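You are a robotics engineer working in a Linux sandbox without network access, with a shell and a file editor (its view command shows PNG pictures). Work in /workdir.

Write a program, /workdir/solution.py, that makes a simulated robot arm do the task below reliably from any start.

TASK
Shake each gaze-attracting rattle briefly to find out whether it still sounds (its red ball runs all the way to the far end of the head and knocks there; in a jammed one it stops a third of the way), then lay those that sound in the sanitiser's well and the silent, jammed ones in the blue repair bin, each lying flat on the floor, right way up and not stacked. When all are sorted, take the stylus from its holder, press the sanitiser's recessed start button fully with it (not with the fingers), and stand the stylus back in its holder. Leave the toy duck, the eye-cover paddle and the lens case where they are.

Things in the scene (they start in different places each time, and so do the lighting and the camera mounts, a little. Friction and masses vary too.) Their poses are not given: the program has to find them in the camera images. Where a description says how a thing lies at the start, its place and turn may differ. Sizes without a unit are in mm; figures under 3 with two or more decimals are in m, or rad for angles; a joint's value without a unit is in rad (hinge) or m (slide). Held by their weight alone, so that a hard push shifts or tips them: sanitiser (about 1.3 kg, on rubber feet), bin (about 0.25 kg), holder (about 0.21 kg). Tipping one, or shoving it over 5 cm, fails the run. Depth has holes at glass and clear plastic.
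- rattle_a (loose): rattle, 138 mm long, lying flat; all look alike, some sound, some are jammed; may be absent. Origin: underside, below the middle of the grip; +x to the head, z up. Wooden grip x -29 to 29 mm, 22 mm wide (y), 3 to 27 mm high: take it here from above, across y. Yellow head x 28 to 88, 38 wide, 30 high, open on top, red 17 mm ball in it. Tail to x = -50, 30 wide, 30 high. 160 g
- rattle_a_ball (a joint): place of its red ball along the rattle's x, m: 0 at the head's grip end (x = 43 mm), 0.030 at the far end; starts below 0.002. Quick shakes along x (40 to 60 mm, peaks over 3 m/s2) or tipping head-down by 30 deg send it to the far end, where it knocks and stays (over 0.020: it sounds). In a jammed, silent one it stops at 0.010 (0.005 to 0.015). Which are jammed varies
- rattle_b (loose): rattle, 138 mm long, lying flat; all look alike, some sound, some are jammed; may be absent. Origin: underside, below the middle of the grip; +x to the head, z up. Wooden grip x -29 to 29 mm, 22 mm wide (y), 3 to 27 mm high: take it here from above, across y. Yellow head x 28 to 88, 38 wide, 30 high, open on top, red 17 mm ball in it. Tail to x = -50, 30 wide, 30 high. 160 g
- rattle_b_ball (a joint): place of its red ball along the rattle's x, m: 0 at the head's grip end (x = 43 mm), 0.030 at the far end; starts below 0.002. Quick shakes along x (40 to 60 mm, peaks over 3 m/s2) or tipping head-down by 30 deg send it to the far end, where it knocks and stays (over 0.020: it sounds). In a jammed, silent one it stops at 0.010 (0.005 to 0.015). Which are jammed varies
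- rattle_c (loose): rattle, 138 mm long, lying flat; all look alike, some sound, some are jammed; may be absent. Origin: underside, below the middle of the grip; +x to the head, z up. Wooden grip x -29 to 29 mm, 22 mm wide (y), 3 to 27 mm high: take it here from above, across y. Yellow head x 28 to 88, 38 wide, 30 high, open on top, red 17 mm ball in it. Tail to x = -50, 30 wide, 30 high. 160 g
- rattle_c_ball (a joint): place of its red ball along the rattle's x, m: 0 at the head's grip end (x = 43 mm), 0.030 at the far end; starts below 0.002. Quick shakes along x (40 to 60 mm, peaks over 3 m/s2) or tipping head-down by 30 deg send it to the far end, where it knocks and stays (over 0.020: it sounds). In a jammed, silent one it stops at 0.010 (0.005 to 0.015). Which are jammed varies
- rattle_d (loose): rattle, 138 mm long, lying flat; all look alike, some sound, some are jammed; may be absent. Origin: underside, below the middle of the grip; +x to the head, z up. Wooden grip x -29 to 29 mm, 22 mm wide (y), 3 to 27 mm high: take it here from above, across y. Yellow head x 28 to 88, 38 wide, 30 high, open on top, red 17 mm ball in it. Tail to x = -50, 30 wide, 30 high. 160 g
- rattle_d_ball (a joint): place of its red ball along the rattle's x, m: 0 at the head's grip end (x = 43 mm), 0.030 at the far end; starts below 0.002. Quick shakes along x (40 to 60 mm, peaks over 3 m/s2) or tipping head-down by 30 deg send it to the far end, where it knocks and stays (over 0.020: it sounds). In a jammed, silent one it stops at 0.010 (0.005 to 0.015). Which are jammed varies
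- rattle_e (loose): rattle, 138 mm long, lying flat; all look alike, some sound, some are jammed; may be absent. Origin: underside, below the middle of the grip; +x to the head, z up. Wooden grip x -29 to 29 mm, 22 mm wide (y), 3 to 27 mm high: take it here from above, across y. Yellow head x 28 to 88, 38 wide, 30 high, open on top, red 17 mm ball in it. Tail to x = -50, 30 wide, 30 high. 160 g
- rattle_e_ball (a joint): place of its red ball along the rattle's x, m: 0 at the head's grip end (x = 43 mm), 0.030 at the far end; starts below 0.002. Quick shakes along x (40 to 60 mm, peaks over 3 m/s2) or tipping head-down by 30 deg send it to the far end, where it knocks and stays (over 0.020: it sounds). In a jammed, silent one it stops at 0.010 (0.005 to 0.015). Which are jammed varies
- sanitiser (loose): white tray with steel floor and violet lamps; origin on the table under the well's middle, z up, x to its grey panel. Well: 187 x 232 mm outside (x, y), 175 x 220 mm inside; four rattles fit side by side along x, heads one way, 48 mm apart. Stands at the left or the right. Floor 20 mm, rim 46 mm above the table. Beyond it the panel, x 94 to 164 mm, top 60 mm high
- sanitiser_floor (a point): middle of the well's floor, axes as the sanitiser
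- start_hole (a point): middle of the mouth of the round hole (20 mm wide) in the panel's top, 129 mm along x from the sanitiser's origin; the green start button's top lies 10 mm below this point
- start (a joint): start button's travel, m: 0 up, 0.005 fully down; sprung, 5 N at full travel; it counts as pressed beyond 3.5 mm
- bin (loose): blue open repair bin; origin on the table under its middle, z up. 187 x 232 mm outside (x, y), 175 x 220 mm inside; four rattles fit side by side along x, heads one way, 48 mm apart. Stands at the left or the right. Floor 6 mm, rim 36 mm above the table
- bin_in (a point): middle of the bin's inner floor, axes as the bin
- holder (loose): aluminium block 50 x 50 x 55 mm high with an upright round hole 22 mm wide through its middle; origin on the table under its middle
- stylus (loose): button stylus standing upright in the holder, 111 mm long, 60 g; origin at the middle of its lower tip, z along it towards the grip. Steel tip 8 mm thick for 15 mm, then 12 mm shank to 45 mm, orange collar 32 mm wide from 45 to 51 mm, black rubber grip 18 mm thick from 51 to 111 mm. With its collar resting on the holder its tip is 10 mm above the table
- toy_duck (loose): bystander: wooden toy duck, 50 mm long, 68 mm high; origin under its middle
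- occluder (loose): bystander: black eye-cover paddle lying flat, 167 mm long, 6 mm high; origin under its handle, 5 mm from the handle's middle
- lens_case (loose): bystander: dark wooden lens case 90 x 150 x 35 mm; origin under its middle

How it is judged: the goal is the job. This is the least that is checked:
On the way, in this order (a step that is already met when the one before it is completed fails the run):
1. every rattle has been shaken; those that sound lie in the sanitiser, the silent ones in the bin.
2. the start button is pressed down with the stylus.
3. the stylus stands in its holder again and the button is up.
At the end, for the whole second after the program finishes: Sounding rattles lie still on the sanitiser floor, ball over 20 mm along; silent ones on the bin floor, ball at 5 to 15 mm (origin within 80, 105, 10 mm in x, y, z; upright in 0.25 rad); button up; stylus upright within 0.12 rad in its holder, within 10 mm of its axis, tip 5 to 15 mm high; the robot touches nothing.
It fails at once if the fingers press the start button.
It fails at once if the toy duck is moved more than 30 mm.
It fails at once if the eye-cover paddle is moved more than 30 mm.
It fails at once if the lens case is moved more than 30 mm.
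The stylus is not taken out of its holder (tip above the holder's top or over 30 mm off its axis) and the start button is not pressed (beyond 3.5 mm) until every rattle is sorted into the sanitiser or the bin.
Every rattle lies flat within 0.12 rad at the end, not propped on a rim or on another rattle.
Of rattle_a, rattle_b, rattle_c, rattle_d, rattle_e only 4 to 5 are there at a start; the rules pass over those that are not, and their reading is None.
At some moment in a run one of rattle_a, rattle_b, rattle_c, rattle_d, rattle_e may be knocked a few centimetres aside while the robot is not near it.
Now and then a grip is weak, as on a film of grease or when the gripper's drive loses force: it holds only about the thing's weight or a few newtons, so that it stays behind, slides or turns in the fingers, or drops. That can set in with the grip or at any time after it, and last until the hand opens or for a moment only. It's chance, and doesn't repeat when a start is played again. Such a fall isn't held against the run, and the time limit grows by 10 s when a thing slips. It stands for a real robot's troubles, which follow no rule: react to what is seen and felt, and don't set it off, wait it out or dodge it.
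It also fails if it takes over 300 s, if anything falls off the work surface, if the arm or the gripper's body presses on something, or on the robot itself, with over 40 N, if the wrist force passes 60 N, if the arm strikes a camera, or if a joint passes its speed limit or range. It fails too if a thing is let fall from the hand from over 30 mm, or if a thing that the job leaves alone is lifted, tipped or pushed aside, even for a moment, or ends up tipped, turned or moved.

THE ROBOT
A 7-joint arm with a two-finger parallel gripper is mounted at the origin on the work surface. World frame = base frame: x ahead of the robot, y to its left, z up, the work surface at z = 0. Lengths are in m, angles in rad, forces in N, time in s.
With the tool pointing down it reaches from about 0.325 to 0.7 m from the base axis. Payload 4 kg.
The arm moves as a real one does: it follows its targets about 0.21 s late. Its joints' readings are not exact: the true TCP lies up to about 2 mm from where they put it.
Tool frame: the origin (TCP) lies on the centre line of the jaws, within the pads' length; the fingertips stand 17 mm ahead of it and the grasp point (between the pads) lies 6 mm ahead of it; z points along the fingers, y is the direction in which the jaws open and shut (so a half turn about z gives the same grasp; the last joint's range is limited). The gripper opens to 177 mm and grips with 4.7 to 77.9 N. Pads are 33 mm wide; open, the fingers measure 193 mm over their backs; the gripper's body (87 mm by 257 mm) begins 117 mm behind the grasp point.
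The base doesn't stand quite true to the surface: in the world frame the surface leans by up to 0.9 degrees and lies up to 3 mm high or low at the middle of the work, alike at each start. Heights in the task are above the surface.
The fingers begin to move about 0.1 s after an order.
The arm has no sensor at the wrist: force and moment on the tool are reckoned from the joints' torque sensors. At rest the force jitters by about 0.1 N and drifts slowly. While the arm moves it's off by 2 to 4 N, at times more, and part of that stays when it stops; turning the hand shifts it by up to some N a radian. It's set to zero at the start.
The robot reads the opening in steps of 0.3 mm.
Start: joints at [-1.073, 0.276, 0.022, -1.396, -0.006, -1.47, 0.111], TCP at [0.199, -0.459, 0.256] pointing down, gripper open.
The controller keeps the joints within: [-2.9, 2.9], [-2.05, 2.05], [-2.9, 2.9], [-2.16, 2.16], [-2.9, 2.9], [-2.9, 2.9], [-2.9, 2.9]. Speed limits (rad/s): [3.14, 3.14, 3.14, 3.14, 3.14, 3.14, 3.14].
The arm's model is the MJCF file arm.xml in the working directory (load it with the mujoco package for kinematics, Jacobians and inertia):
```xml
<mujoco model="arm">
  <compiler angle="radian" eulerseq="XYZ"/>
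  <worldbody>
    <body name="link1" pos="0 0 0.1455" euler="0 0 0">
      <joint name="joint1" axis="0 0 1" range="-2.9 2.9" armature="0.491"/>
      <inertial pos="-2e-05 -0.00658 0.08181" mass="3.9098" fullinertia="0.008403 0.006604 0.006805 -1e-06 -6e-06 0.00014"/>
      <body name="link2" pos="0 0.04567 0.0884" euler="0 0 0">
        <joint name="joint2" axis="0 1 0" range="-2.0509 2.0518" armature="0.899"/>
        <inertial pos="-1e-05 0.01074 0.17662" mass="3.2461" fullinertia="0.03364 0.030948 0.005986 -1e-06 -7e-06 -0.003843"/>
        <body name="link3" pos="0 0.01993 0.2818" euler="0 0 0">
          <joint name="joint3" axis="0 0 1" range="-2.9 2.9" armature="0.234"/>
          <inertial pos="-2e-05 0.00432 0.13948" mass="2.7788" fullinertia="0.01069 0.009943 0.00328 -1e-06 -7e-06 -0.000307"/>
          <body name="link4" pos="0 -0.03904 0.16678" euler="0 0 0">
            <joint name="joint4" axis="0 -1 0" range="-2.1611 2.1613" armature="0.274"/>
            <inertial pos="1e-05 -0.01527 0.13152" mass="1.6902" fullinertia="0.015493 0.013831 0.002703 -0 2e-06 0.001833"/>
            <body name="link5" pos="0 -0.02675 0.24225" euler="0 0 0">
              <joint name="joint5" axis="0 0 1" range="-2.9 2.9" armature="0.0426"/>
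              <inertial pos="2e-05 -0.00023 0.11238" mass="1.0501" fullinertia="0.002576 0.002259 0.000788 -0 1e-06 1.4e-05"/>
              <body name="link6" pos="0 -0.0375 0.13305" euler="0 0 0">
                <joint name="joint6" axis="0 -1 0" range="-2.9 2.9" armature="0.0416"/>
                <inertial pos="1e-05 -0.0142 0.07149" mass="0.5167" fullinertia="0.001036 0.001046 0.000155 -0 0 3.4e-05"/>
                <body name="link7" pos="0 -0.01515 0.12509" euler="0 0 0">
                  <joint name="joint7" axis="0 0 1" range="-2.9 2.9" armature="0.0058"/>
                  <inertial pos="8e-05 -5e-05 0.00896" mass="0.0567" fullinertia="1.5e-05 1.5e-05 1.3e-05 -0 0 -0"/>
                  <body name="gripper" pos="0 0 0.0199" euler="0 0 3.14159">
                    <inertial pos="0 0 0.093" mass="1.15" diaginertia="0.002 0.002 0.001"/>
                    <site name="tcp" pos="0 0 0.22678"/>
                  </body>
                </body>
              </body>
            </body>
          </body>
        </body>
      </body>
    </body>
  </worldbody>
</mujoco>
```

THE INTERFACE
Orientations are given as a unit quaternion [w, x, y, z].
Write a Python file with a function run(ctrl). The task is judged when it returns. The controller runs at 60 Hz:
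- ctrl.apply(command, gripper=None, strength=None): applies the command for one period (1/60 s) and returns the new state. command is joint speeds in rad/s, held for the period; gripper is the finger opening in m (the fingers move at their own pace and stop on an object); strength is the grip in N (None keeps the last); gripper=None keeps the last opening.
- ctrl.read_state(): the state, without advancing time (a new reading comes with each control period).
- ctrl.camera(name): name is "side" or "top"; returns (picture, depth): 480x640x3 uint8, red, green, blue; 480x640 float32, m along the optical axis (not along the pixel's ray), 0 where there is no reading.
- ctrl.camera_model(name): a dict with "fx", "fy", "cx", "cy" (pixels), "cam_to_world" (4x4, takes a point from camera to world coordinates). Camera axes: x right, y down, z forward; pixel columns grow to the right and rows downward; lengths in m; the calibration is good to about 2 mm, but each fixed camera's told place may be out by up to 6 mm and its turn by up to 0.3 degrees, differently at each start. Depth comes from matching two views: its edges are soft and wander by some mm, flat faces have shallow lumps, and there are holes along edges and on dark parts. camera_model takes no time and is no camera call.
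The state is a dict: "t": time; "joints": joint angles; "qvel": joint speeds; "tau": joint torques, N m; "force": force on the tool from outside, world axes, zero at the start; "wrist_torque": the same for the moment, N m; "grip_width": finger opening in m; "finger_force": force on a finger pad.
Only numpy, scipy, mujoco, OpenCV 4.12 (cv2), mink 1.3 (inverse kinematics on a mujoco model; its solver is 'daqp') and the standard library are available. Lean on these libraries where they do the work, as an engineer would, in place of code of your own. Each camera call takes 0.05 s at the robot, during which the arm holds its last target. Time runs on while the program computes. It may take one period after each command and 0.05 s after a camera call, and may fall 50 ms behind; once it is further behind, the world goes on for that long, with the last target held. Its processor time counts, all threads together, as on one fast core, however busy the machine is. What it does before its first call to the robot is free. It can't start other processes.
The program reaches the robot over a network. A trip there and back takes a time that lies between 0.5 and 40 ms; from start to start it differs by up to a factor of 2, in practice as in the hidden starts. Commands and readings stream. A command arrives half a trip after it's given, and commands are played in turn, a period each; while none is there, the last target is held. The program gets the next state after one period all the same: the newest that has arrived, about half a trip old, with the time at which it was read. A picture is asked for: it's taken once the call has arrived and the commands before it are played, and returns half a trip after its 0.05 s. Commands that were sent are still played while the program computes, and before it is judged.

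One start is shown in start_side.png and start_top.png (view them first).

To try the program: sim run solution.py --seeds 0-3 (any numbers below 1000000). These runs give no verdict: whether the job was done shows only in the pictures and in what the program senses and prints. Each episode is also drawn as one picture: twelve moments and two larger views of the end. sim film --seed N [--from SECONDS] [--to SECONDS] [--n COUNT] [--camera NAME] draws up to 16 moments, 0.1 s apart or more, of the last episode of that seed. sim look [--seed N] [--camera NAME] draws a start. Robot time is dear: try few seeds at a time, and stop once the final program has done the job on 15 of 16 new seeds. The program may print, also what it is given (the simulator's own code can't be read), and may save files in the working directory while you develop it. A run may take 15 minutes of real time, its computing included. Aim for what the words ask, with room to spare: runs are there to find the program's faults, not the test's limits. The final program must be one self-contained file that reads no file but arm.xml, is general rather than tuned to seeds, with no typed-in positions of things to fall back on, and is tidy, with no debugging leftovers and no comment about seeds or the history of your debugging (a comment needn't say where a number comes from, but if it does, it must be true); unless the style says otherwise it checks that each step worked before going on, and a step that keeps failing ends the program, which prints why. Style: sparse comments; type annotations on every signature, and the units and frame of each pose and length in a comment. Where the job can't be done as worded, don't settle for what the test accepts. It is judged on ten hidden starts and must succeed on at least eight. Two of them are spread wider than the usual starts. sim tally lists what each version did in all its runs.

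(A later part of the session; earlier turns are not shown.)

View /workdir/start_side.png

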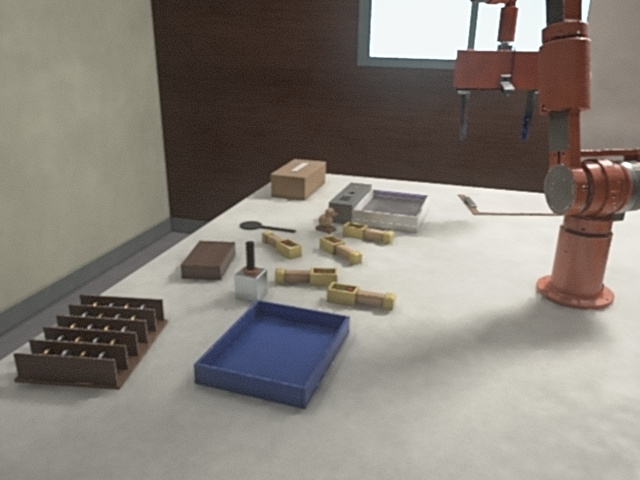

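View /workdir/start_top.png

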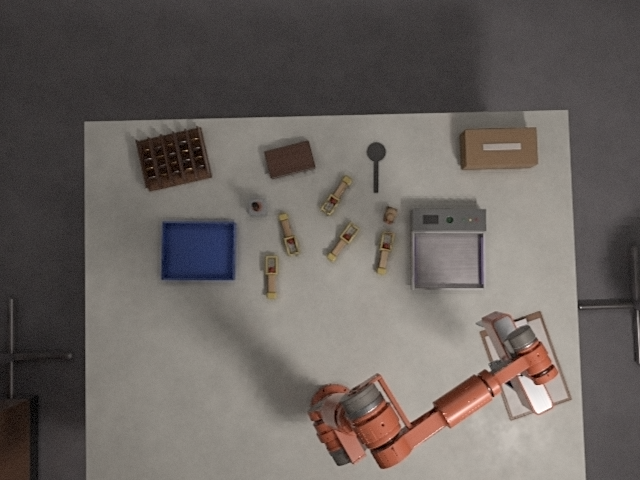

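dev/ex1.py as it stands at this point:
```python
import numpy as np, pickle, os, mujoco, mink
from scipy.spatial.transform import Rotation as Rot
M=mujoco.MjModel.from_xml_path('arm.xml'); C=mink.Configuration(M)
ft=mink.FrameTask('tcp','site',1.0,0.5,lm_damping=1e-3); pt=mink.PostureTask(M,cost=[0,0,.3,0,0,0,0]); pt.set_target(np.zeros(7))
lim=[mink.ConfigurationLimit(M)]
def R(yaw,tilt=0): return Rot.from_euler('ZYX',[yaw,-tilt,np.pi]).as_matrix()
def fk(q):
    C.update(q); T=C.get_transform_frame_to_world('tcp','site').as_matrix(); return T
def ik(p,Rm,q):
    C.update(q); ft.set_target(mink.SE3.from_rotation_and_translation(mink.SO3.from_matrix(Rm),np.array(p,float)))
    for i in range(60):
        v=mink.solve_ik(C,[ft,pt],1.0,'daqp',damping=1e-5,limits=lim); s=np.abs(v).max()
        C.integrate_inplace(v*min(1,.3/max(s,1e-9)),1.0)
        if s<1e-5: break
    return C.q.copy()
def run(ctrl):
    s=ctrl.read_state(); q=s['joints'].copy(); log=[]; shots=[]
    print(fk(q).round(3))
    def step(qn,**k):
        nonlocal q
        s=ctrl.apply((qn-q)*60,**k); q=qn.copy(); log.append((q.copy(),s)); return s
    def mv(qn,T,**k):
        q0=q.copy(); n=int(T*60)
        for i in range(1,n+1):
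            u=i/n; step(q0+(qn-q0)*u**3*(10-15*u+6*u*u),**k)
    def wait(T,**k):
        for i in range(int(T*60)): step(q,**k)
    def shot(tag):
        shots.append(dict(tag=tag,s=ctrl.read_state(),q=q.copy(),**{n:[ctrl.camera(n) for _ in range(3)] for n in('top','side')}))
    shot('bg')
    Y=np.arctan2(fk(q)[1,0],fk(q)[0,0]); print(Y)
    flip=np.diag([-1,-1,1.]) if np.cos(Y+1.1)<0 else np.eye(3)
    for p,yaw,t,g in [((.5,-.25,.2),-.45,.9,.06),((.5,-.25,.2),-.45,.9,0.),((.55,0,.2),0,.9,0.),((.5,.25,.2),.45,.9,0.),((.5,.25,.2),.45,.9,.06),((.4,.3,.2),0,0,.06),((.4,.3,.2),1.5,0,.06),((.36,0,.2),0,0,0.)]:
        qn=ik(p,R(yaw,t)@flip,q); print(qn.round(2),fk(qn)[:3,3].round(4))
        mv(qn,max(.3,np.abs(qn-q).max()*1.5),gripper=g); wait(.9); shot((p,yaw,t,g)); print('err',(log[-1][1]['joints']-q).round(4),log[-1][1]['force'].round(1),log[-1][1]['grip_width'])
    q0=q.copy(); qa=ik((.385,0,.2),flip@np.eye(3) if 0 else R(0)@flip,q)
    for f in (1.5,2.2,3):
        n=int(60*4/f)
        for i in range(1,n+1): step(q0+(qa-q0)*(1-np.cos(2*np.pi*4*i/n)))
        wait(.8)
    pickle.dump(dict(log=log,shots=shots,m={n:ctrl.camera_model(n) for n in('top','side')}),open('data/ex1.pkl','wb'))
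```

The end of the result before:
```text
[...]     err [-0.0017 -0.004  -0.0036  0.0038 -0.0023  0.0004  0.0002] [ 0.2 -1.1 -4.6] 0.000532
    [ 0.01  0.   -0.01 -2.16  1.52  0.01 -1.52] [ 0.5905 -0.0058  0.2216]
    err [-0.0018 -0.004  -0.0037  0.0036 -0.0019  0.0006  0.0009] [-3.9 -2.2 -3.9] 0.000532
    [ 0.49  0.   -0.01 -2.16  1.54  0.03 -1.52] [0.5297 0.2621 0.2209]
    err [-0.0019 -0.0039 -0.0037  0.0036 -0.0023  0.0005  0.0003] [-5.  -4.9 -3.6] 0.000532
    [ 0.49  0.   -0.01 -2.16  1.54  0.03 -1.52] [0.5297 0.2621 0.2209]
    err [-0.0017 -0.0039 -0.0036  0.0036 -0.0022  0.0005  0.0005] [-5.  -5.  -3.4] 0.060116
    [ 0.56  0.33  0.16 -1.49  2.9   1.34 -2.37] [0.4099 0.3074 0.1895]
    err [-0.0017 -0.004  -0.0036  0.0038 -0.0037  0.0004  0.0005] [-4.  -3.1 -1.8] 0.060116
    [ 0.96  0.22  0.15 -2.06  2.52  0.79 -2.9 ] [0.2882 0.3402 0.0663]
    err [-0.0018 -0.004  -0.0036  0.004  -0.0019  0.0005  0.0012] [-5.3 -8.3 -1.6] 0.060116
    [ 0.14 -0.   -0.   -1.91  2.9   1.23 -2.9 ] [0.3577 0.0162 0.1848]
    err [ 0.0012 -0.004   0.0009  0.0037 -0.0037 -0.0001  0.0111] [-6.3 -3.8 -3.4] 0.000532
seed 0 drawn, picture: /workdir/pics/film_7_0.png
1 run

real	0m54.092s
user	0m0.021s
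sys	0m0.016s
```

```bash
cd /workdir; ls -la data/ex1.pkl; python - <<'E'
import re
s=open('dev/ex1.py').read()
s=s.replace("[((.5,-.25,.2),-.45,.9,.06),((.5,-.25,.2),-.45,.9,0.),((.55,0,.2),0,.9,0.),((.5,.25,.2),.45,.9,0.),((.5,.25,.2),.45,.9,.06),((.4,.3,.2),0,0,.06),((.4,.3,.2),1.5,0,.06),((.36,0,.2),0,0,0.)]","POSES")
s=s.replace("def run(","POSES=[((.36,-.15,.17),.6,.7,.06),((.36,-.15,.17),.6,.7,0.),((.36,.15,.17),1.57,.7,0.),((.36,.15,.17),1.57,.7,.06),((.58,.2,.17),.33,.7,.06),((.4,.3,.2),0,0,.06),((.4,.3,.2),1.5,0,.06),((.38,0,.15),0,0,0.)]\ndef run(")
s=s.replace("**{n:[ctrl.camera(n) for _ in range(3)] for n in('top','side')}","**{n:cam(n) for n in('top','side')}")
s=s.replace("    def shot(","    def cam(n):\n        f=[ctrl.camera(n) for _ in range(3)]; D=np.array([x[1] for x in f])\n        return np.mean([x[0] for x in f],0).round().astype(np.uint8),(D.sum(0)/np.maximum((D>0).sum(0),1)*1e4).clip(0,65000).astype(np.uint16)\n    def shot(")
s=s.replace("ik((.385,0,.2)","ik((.405,0,.15)")
s=s.replace("pickle.dump(dict(log=log,shots=shots,","[pickle.dump(x,open(f'data/ex1_{i}.pkl','wb')) for i,x in enumerate(shots)]\n    pickle.dump(dict(log=log,")
open('dev/ex1.py','w').write(s)
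import sys; sys.path.insert(0,'dev')
from ex1 import *
q=np.array([-1.073, 0.276, 0.022, -1.396, -0.006, -1.47, 0.111])
for p,y,t,g in POSES:
    q=ik(p,R(y,t),q); print(q.round(2),fk(q)[:3,3].round(4),fk(q)[:3,2].round(2))
E
```

```text
-rw-r--r-- 1 agent agent 67108864 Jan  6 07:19 data/ex1.pkl
[-0.94  0.06 -0.   -2.06  0.79 -1.14 -1.92] [ 0.36 -0.15  0.17] [ 0.53  0.36 -0.76]
[-0.94  0.06 -0.   -2.06  0.79 -1.14 -1.92] [ 0.36 -0.15  0.17] [ 0.53  0.36 -0.76]
[-0.14  0.15 -0.   -1.97  0.74 -1.25 -2.03] [0.36 0.15 0.17] [ 0.    0.64 -0.76]
[-0.14  0.15  0.   -1.97  0.74 -1.25 -2.03] [0.36 0.15 0.17] [ 0.    0.64 -0.76]
[ 0.46  0.15 -0.   -2.11 -0.44 -0.2   0.53] [0.58 0.2  0.17] [ 0.61  0.21 -0.76]
[ 0.75  0.3   0.   -1.51 -0.   -1.33  0.75] [0.4 0.3 0.2] [ 0.  0. -1.]
[ 0.75  0.3   0.   -1.51 -0.   -1.33 -0.75] [0.4 0.3 0.2] [ 0.  0. -1.]
[ 0.14  0.08  0.   -1.93  0.   -1.13  0.14] [ 0.38 -0.    0.15] [ 0.  0. -1.]
```

```bash
cd /workdir; rm data/ex1.pkl; time sim run dev/ex1.py --seeds 0; cat > dev/v2.py <<'E'
import pickle,numpy as np,cv2,sys
sys.path.insert(0,'dev')
from ex1 import *
d=pickle.load(open('data/ex1.pkl','rb'))
def proj(p,m):
    c=np.linalg.inv(m['cam_to_world'])@np.r_[p,1]; return np.array([m['fx']*c[0]/c[2]+m['cx'],m['fy']*c[1]/c[2]+m['cy']])
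for n,h,k in(('top',48,5),('side',80,3)):
    o=[]
    for i in range(1,9):
        s=pickle.load(open(f'data/ex1_{i}.pkl','rb')); T=fk(s['s']['joints']); tip=T[:3,3]+.017*T[:3,2]
        u=proj(tip-.04*T[:3,2],d['m'][n]).round().astype(int); I=cv2.getRectSubPix(s[n][0],(2*h+1,2*h+1),(float(u[0]),float(u[1])))
        I=cv2.resize(I,None,fx=k,fy=k,interpolation=cv2.INTER_CUBIC)
        for a in(-1,1):
          for b in(-1,1):
            w=(proj(tip+a*.0165*T[:3,0]+b*(s['s']['grip_width']/2+.008)*T[:3,1],d['m'][n])-u+h+.5)*k
            cv2.circle(I,tuple(w.astype(int).tolist()),2,(0,255,0),-1)
        o.append(I)
    cv2.imwrite(f'pics/h{n}.png',np.vstack([np.hstack(o[:4]),np.hstack(o[4:])])[...,::-1])
L=d['log']; Q=np.array([l[0] for l in L]); J=np.array([l[1]['joints'] for l in L]); t=np.array([l[1]['t'] for l in L])
xc=np.array([fk(q)[0,3] for q in Q]); xm=np.array([fk(q)[0,3] for q in J]); F=np.array([l[1]['force'] for l in L])
import matplotlib; matplotlib.use('Agg'); import matplotlib.pyplot as P
f,a=P.subplots(3,figsize=(14,10)); a[0].plot(t[-520:],xc[-520:],t[-520:],xm[-520:]); a[1].plot(t,F); a[2].plot(t,J-Q); P.savefig('pics/p.png')
E
python dev/v2.py
```

```text
seed 0: ran (33.57 s, 0.18 s of it while the program computed)
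  peaks (forces smoothed over 0.04 s; joint_speed as a share of its limit): {'wrist_N': 4.29, 'joint_speed': 0.41}
  printed:
    [[ 0.402 -0.915 -0.001  0.201]
     [-0.915 -0.402  0.009 -0.456]
     [-0.009 -0.002 -1.     0.252]
     [ 0.     0.     0.     1.   ]]
    -1.1566129646811067
    [-0.94  0.06 -0.   -2.06  0.79 -1.14 -1.92] [ 0.36 -0.15  0.17]
    err [-0.0016 -0.004  -0.0036  0.0039 -0.0022  0.0005  0.0003] [-7.8 -5.  -4.2] 0.060116
    [-0.94  0.06 -0.   -2.06  0.79 -1.14 -1.92] [ 0.36 -0.15  0.17]
    err [-0.0016 -0.004  -0.0036  0.0038 -0.0022  0.0005  0.0003] [-7.8 -5.1 -4.3] 0.000532
    [-0.14  0.15 -0.   -1.97  0.74 -1.25 -2.03] [0.36 0.15 0.17]
    err [-0.0018 -0.004  -0.0041  0.0038 -0.0021  0.0005  0.0005] [-2.2 -7.9 -4.2] 0.000532
    [-0.14  0.15  0.   -1.97  0.74 -1.25 -2.03] [0.36 0.15 0.17]
    err [-0.0017 -0.004  -0.0036  0.0038 -0.0022  0.0005  0.0005] [-2.3 -8.2 -4.2] 0.060116
    [ 0.46  0.15 -0.   -2.11 -0.44 -0.2   0.53] [0.58 0.2  0.17]
    err [-0.0017 -0.004  -0.0036  0.0038 -0.0022  0.0004  0.0008] [-6.6 -3.7 -4.2] 0.060116
    [ 0.75  0.3   0.   -1.51 -0.   -1.33  0.75] [0.4 0.3 0.2]
    err [-0.0017 -0.004  -0.0033  0.0038 -0.0022  0.0005  0.0005] [-4.8 -3.7 -2.1] 0.060116
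    [ 0.75  0.3   0.   -1.51 -0.   -1.33 -0.75] [0.4 0.3 0.2]
    err [-0.0017 -0.004  -0.0037  0.0038 -0.0022  0.0005 -0.0003] [-3.4 -9.5 -1.9] 0.060116
    [ 0.14  0.08  0.   -1.93  0.   -1.13  0.14] [ 0.38 -0.    0.15]
    err [-0.0012 -0.004  -0.0028  0.0039 -0.0017  0.001   0.0013] [-6.5 -1.7 -0.9] 0.000532
seed 0 drawn, picture: /workdir/pics/film_8_0.png
1 run

real	1m2.681s
user	0m0.038s
sys	0m0.004s
Traceback (most recent call last):
  File "/workdir/dev/v2.py", line 21, in <module>
    import matplotlib; matplotlib.use('Agg'); import matplotlib.pyplot as P
    ^^^^^^^^^^^^^^^^^
ModuleNotFoundError: No module named 'matplotlib'
```

```bash
cd /workdir; cat > dev/plot.py <<'E'
import numpy as np,cv2
COL=[(200,0,0),(0,150,0),(0,0,220),(0,150,200),(180,0,180),(150,150,0),(0,0,0)]
def plot(panels,path,W=1500,H=260):
    out=[]
    for name,t,Y in panels:
        Y=np.array(Y,float).reshape(len(t),-1); t=np.array(t); I=np.full((H,W,3),255,np.uint8); lo,hi=np.nanmin(Y),np.nanmax(Y)+1e-9
        for x in np.linspace(t[0],t[-1],16):
            u=int(60+(x-t[0])/(t[-1]-t[0])*(W-70)); cv2.line(I,(u,0),(u,H),(230,)*3); cv2.putText(I,f'{x:.1f}',(u-15,H-2),0,.4,(0,0,0))
        for y in np.linspace(lo,hi,6):
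            v=int(H-15-(y-lo)/(hi-lo)*(H-30)); cv2.line(I,(60,v),(W,v),(230,)*3); cv2.putText(I,f'{y:.4g}',(0,v),0,.4,(0,0,0))
        for k in range(Y.shape[1]):
            cv2.polylines(I,[np.c_[60+(t-t[0])/(t[-1]-t[0])*(W-70),H-15-(Y[:,k]-lo)/(hi-lo)*(H-30)].astype(np.int32)],False,COL[k%7],1,cv2.LINE_AA)
        cv2.putText(I,name,(80,14),0,.5,(0,0,0)); out.append(I)
    cv2.imwrite(path,np.vstack(out))
E
sed -i '/matplotlib/d;/P.subplots/d' dev/v2.py; echo "from plot import plot
plot([('x',t[-520:],np.c_[xc,xm][-520:]),('F',t,F),('e',t,np.clip(J-Q,-.01,.01)),('g',t,[l[1]['grip_width'] for l in L]),('tq',t,[l[1]['wrist_torque'] for l in L])],'pics/p.png')" >> dev/v2.py; python dev/v2.py
```

View /workdir/pics/htop.png

View /workdir/pics/hside.png

View /workdir/pics/p.png

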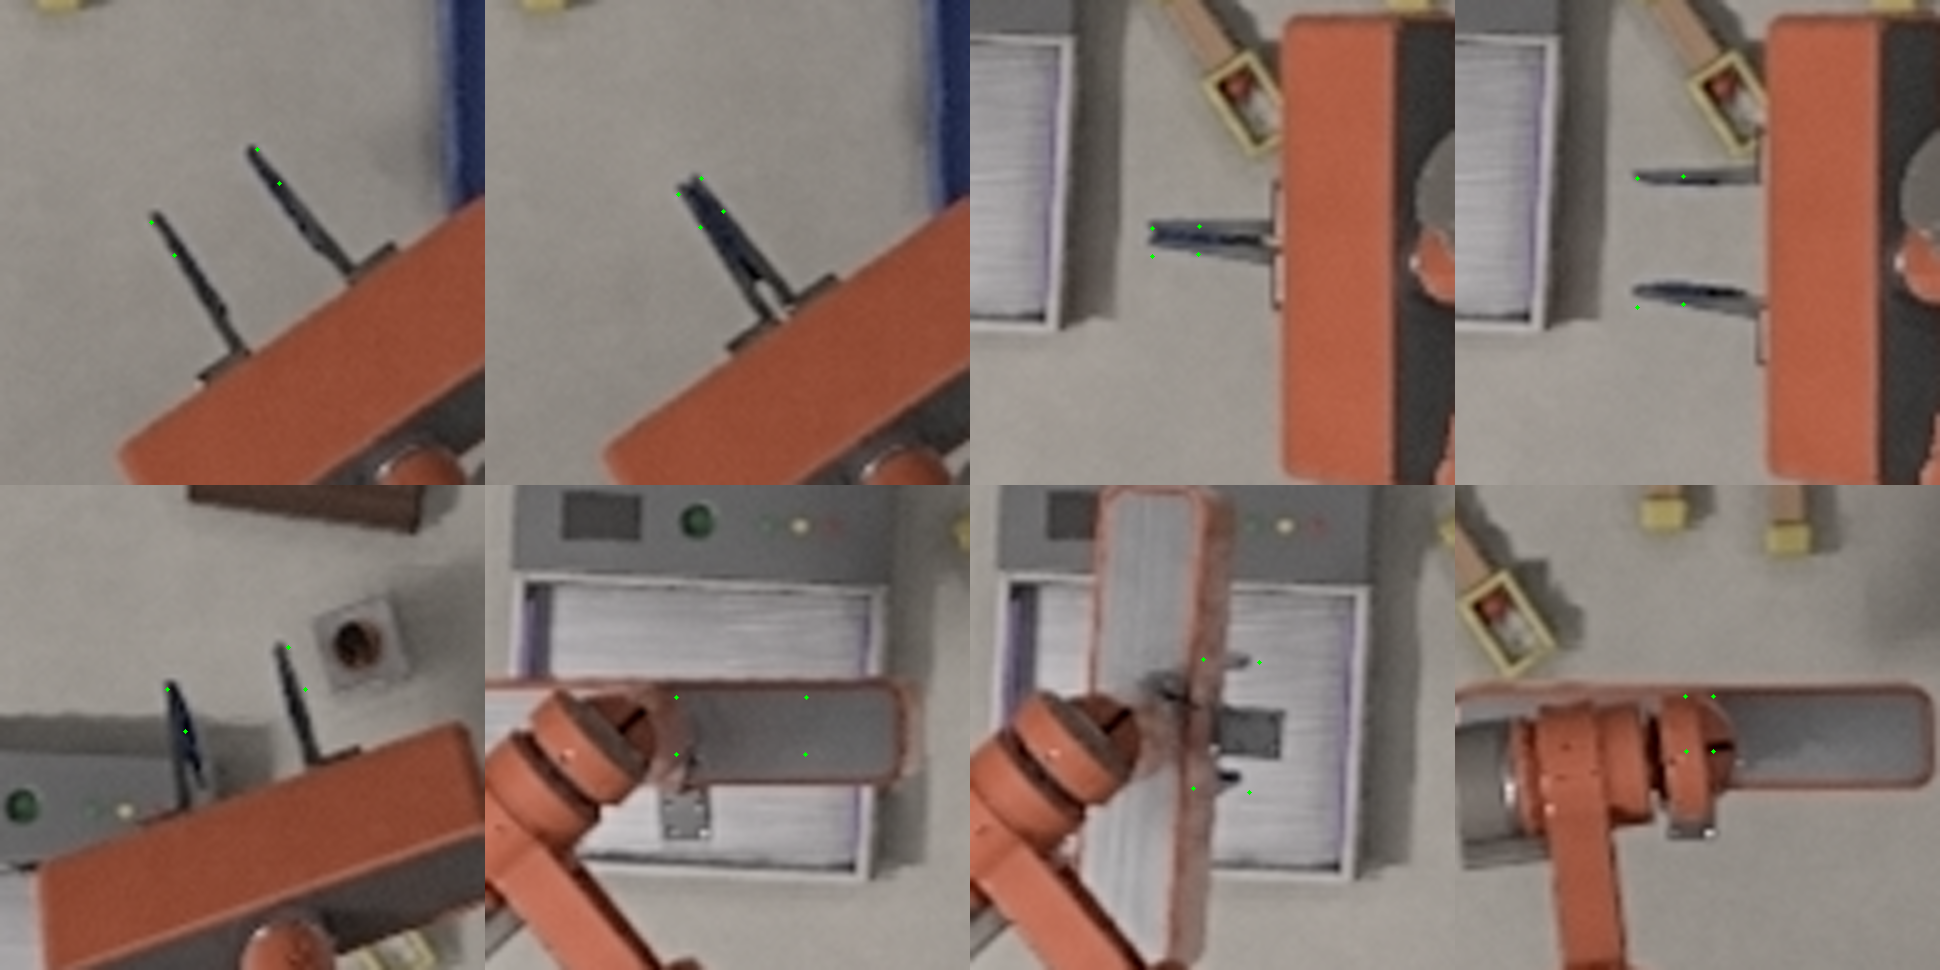

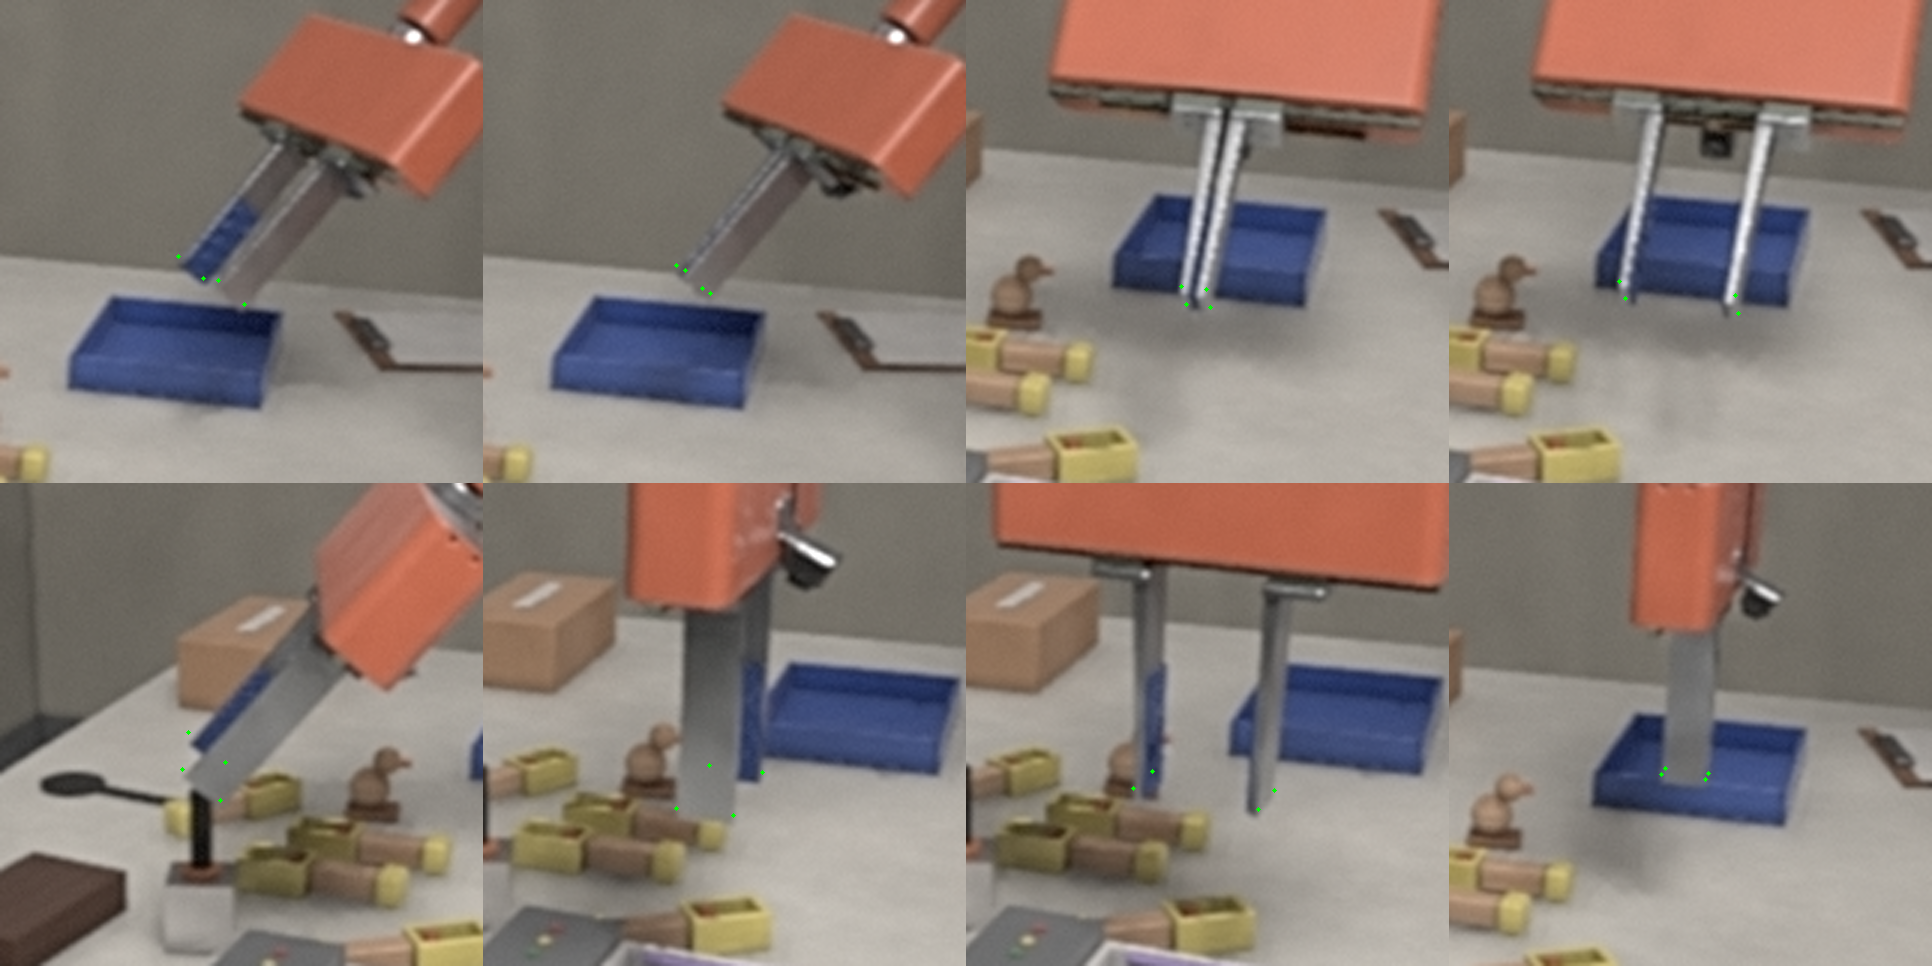

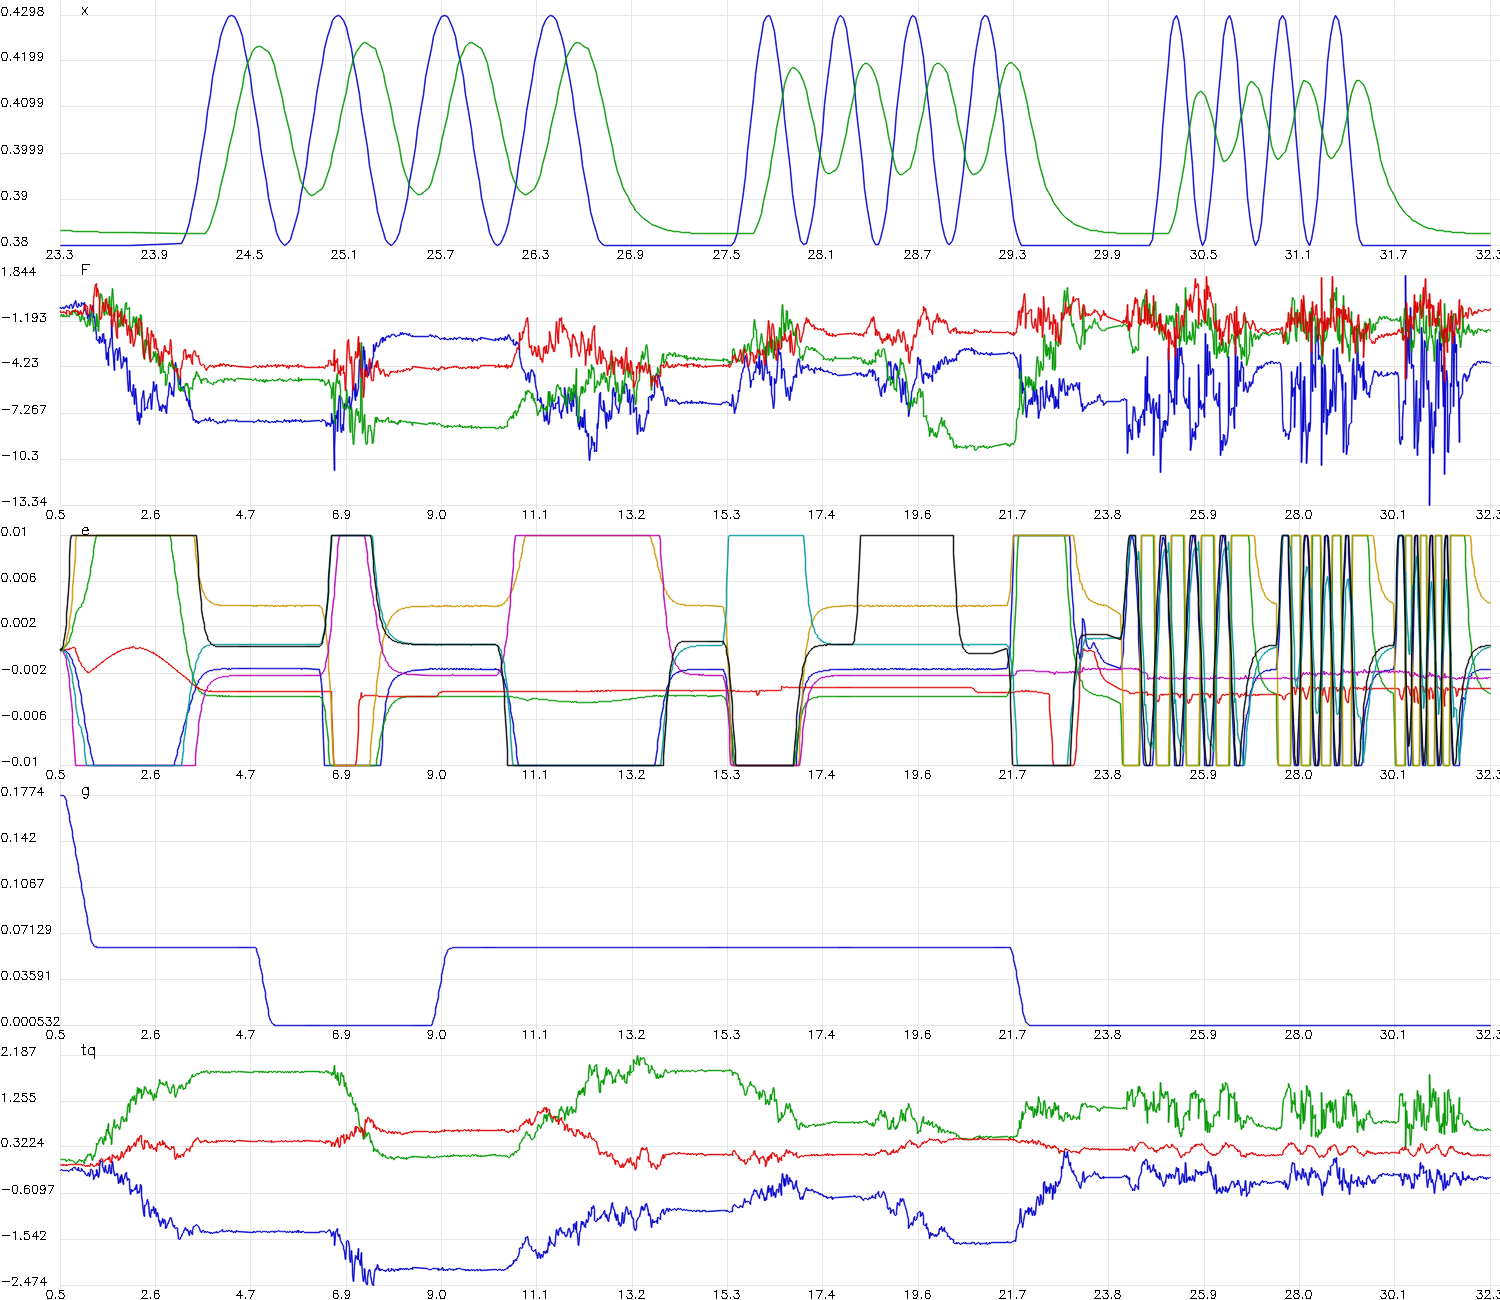

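```bash
cd /workdir; cat > dev/v3.py <<'E'
import pickle,glob,numpy as np,cv2
o=[]
for f in sorted(glob.glob('data/cap*'))[:6:2]:
    d=pickle.load(open(f,'rb')); m=d['top_m']; I=np.mean([x[0] for x in d['top']],0).astype(np.float32)
    K=np.array([[m['fx'],0,m['cx']],[0,m['fy'],m['cy']],[0,0,1]]); P=K@np.linalg.inv(m['cam_to_world'])[:3]
    A=np.array([[0,-.001,.76],[-.001,0,.5],[0,0,.03],[0,0,1]])
    O=cv2.warpPerspective(I,P@A,(1000,480),flags=cv2.INTER_CUBIC|cv2.WARP_INVERSE_MAP)
    w=np.median(O.reshape(-1,3),0); print(w); O=O/w
    Y=O[...,1]-O[...,2]; R=O[...,0]-O[...,1]
    o.append(np.hstack([O*170,128+300*np.stack([R,Y-R,0*Y],-1)]))
cv2.imwrite('pics/o.png',np.clip(np.vstack(o),0,255)[...,::-1])
E
python dev/v3.py
```

View /workdir/pics/o.png

```text
[131.24881  126.133865 124.93095 ]
[131.25005  126.33008  120.516464]
[137.12488 128.2756  125.65628]
[ WARN:0@1.345] global loadsave.cpp:1063 imwrite_ Unsupported depth image for selected encoder is fallbacked to CV_8U.
```

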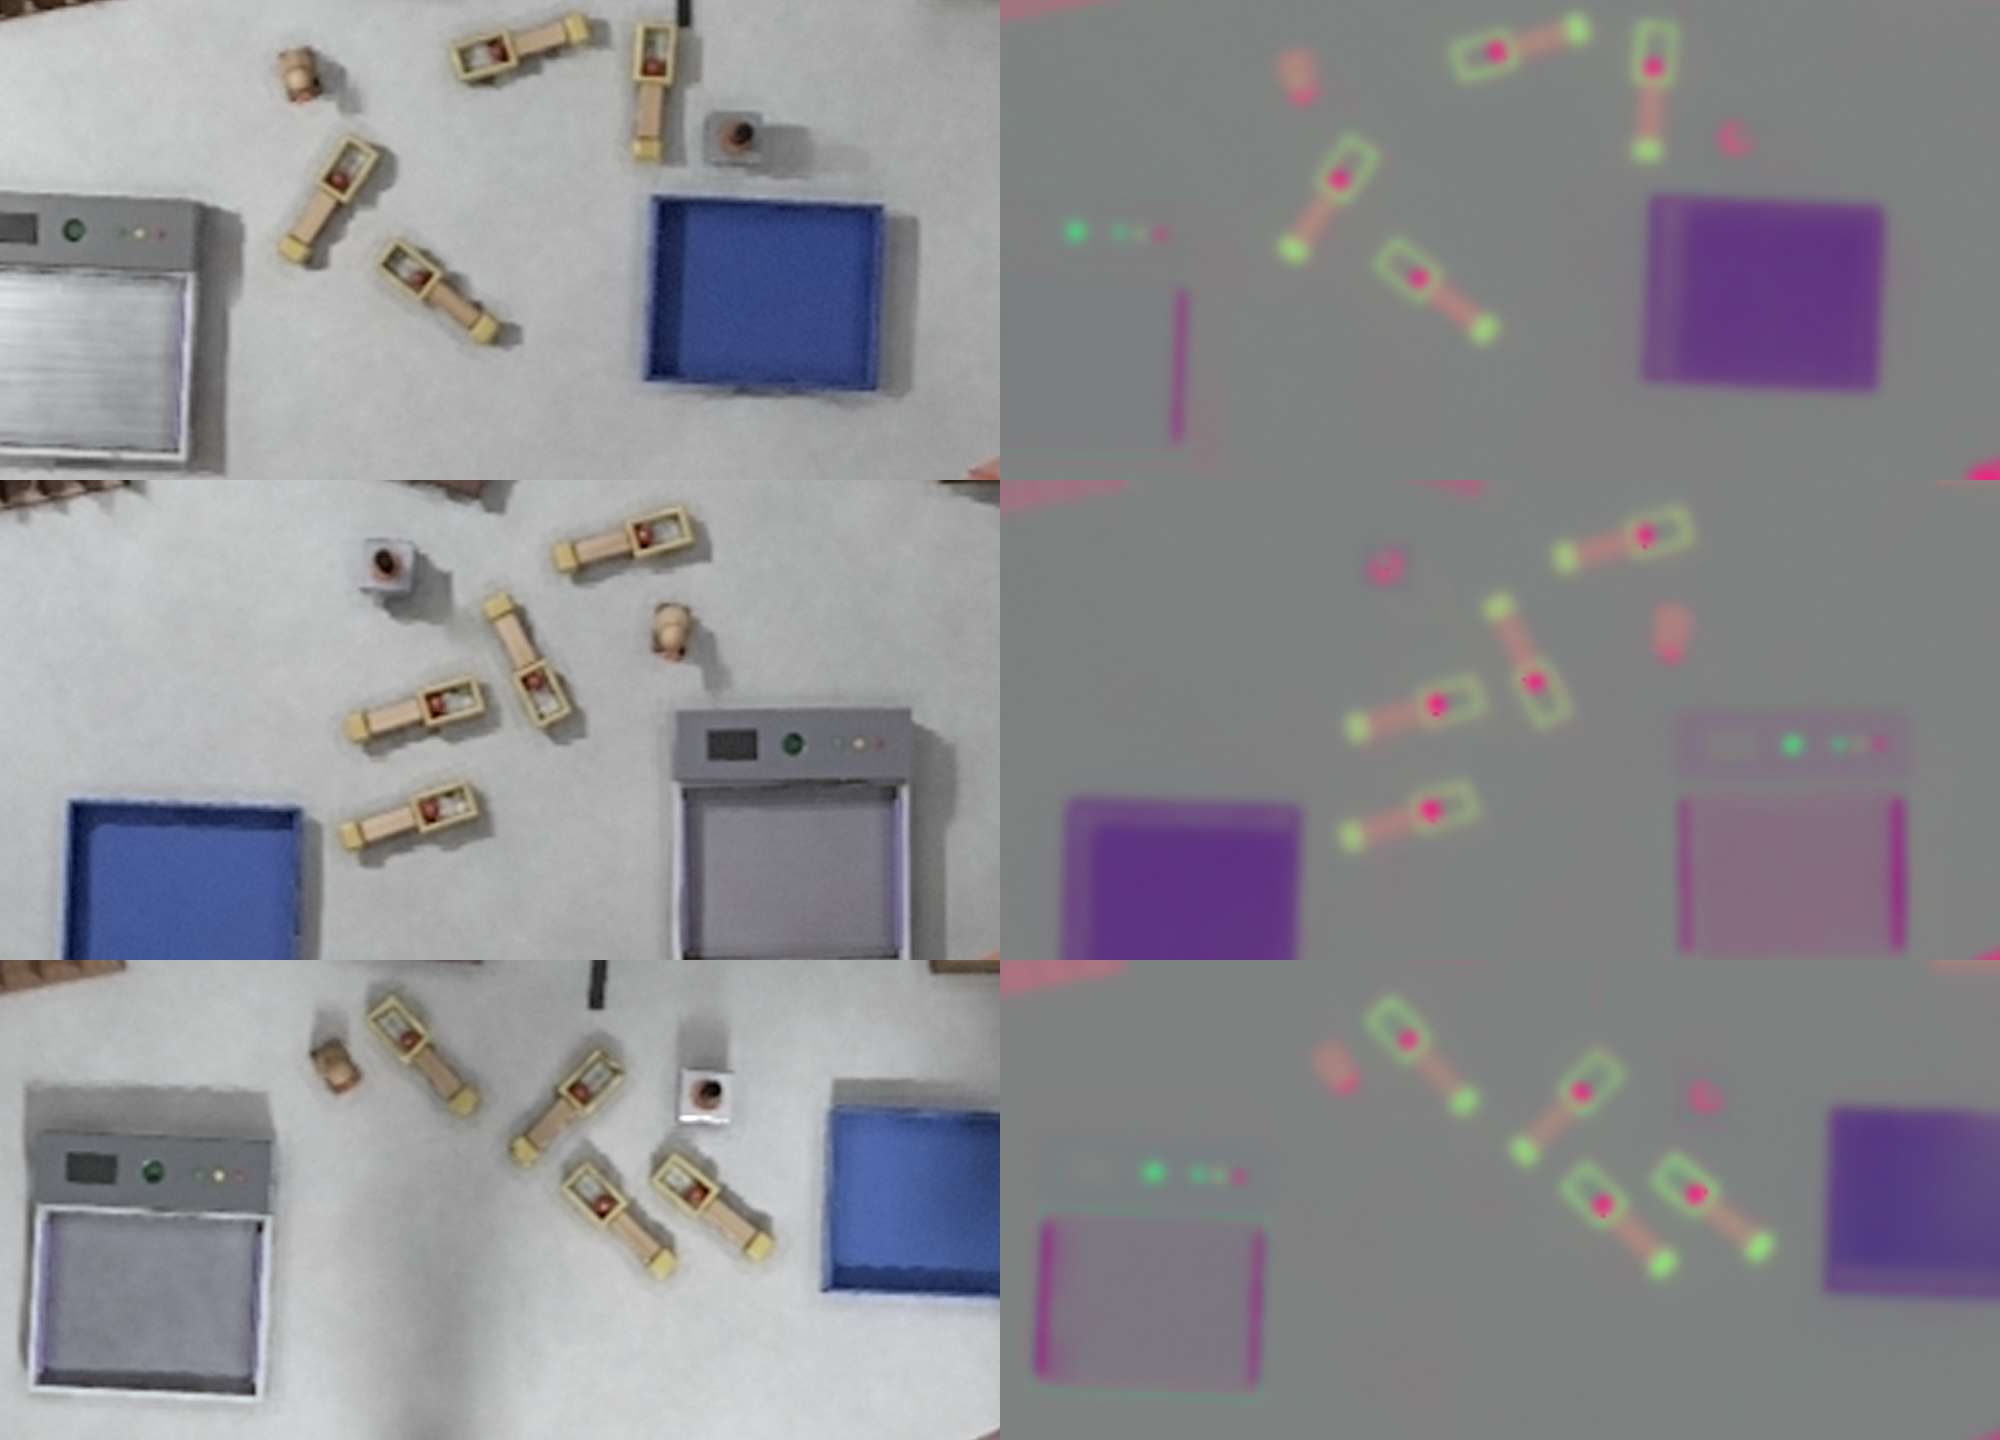

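```bash
cd /workdir; cat > dev/v4.py <<'E'
import pickle,glob,numpy as np,cv2
def cloud(D,m):
    v,u=np.mgrid[:480,:640]
    P=np.stack([(u-m['cx'])/m['fx']*D,(v-m['cy'])/m['fy']*D,D],-1)
    return P@m['cam_to_world'][:3,:3].T+m['cam_to_world'][:3,3]
for f in sorted(glob.glob('data/cap*')):
    d=pickle.load(open(f,'rb'))
    for n in('top','side'):
        Ds=np.array([x[1] for x in d[n]]); D=Ds.sum(0)/np.maximum((Ds>0).sum(0),1)
        P=cloud(D,d[n+'_m']).reshape(-1,3); P=P[(abs(P[:,0]-.45)<.35)&(abs(P[:,1])<.6)&(abs(P[:,2])<.04)]
        A=np.c_[P[:,0]-.5,P[:,1],np.ones(len(P))]; k=np.ones(len(P),bool)
        for th in(.015,.01,.007,.007,.007):
            c=np.linalg.lstsq(A[k],P[k,2])[0]; r=P[:,2]-A@c; k=abs(r)<th
        B=np.c_[A,A[:,0]**2,A[:,1]**2,A[:,0]*A[:,1]]
        print(n,(c*1e3).round(1),r[k].std().round(4),(np.linalg.lstsq(B[k],P[k,2])[0][3:]*1e3).round(1),end=' | ')
    print()
E
python dev/v4.py
```

```text
top [ 4.1 13.2  3.6] 0.0031 [-2.2 -0.   3.6] | side [ 6.3 13.4 -1.2] 0.0018 [-2.4  1.1 -0.6] | 
top [-0.6 17.1 -0.1] 0.0032 [ 0.9 -0.6 -2.4] | side [-0.7 10.9 -2.1] 0.0021 [-8.5  0.2  3. ] | 
top [-2.1  9.3 -0.1] 0.0031 [-4.2 -2.   0.1] | side [1.8 6.7 5.9] 0.0021 [-5.7 -0.9  1.2] | 
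top [-1.3 12.5  4.3] 0.0031 [-7.6  1.3  2. ] | side [-3.  14.2 -4.6] 0.0016 [4.6 1.8 0.8] | 
top [-1.5 10.5 -0.3] 0.0031 [ 3.1  1.  -0.6] | side [-1.  14.6 -4.7] 0.0016 [3.1 0.4 0. ] | 
top [-0.6 12.  -0.5] 0.0031 [-4.3  0.8 -0.4] | side [ 1.4 13.4 -0. ] 0.0017 [0.  3.5 3.6] |
```

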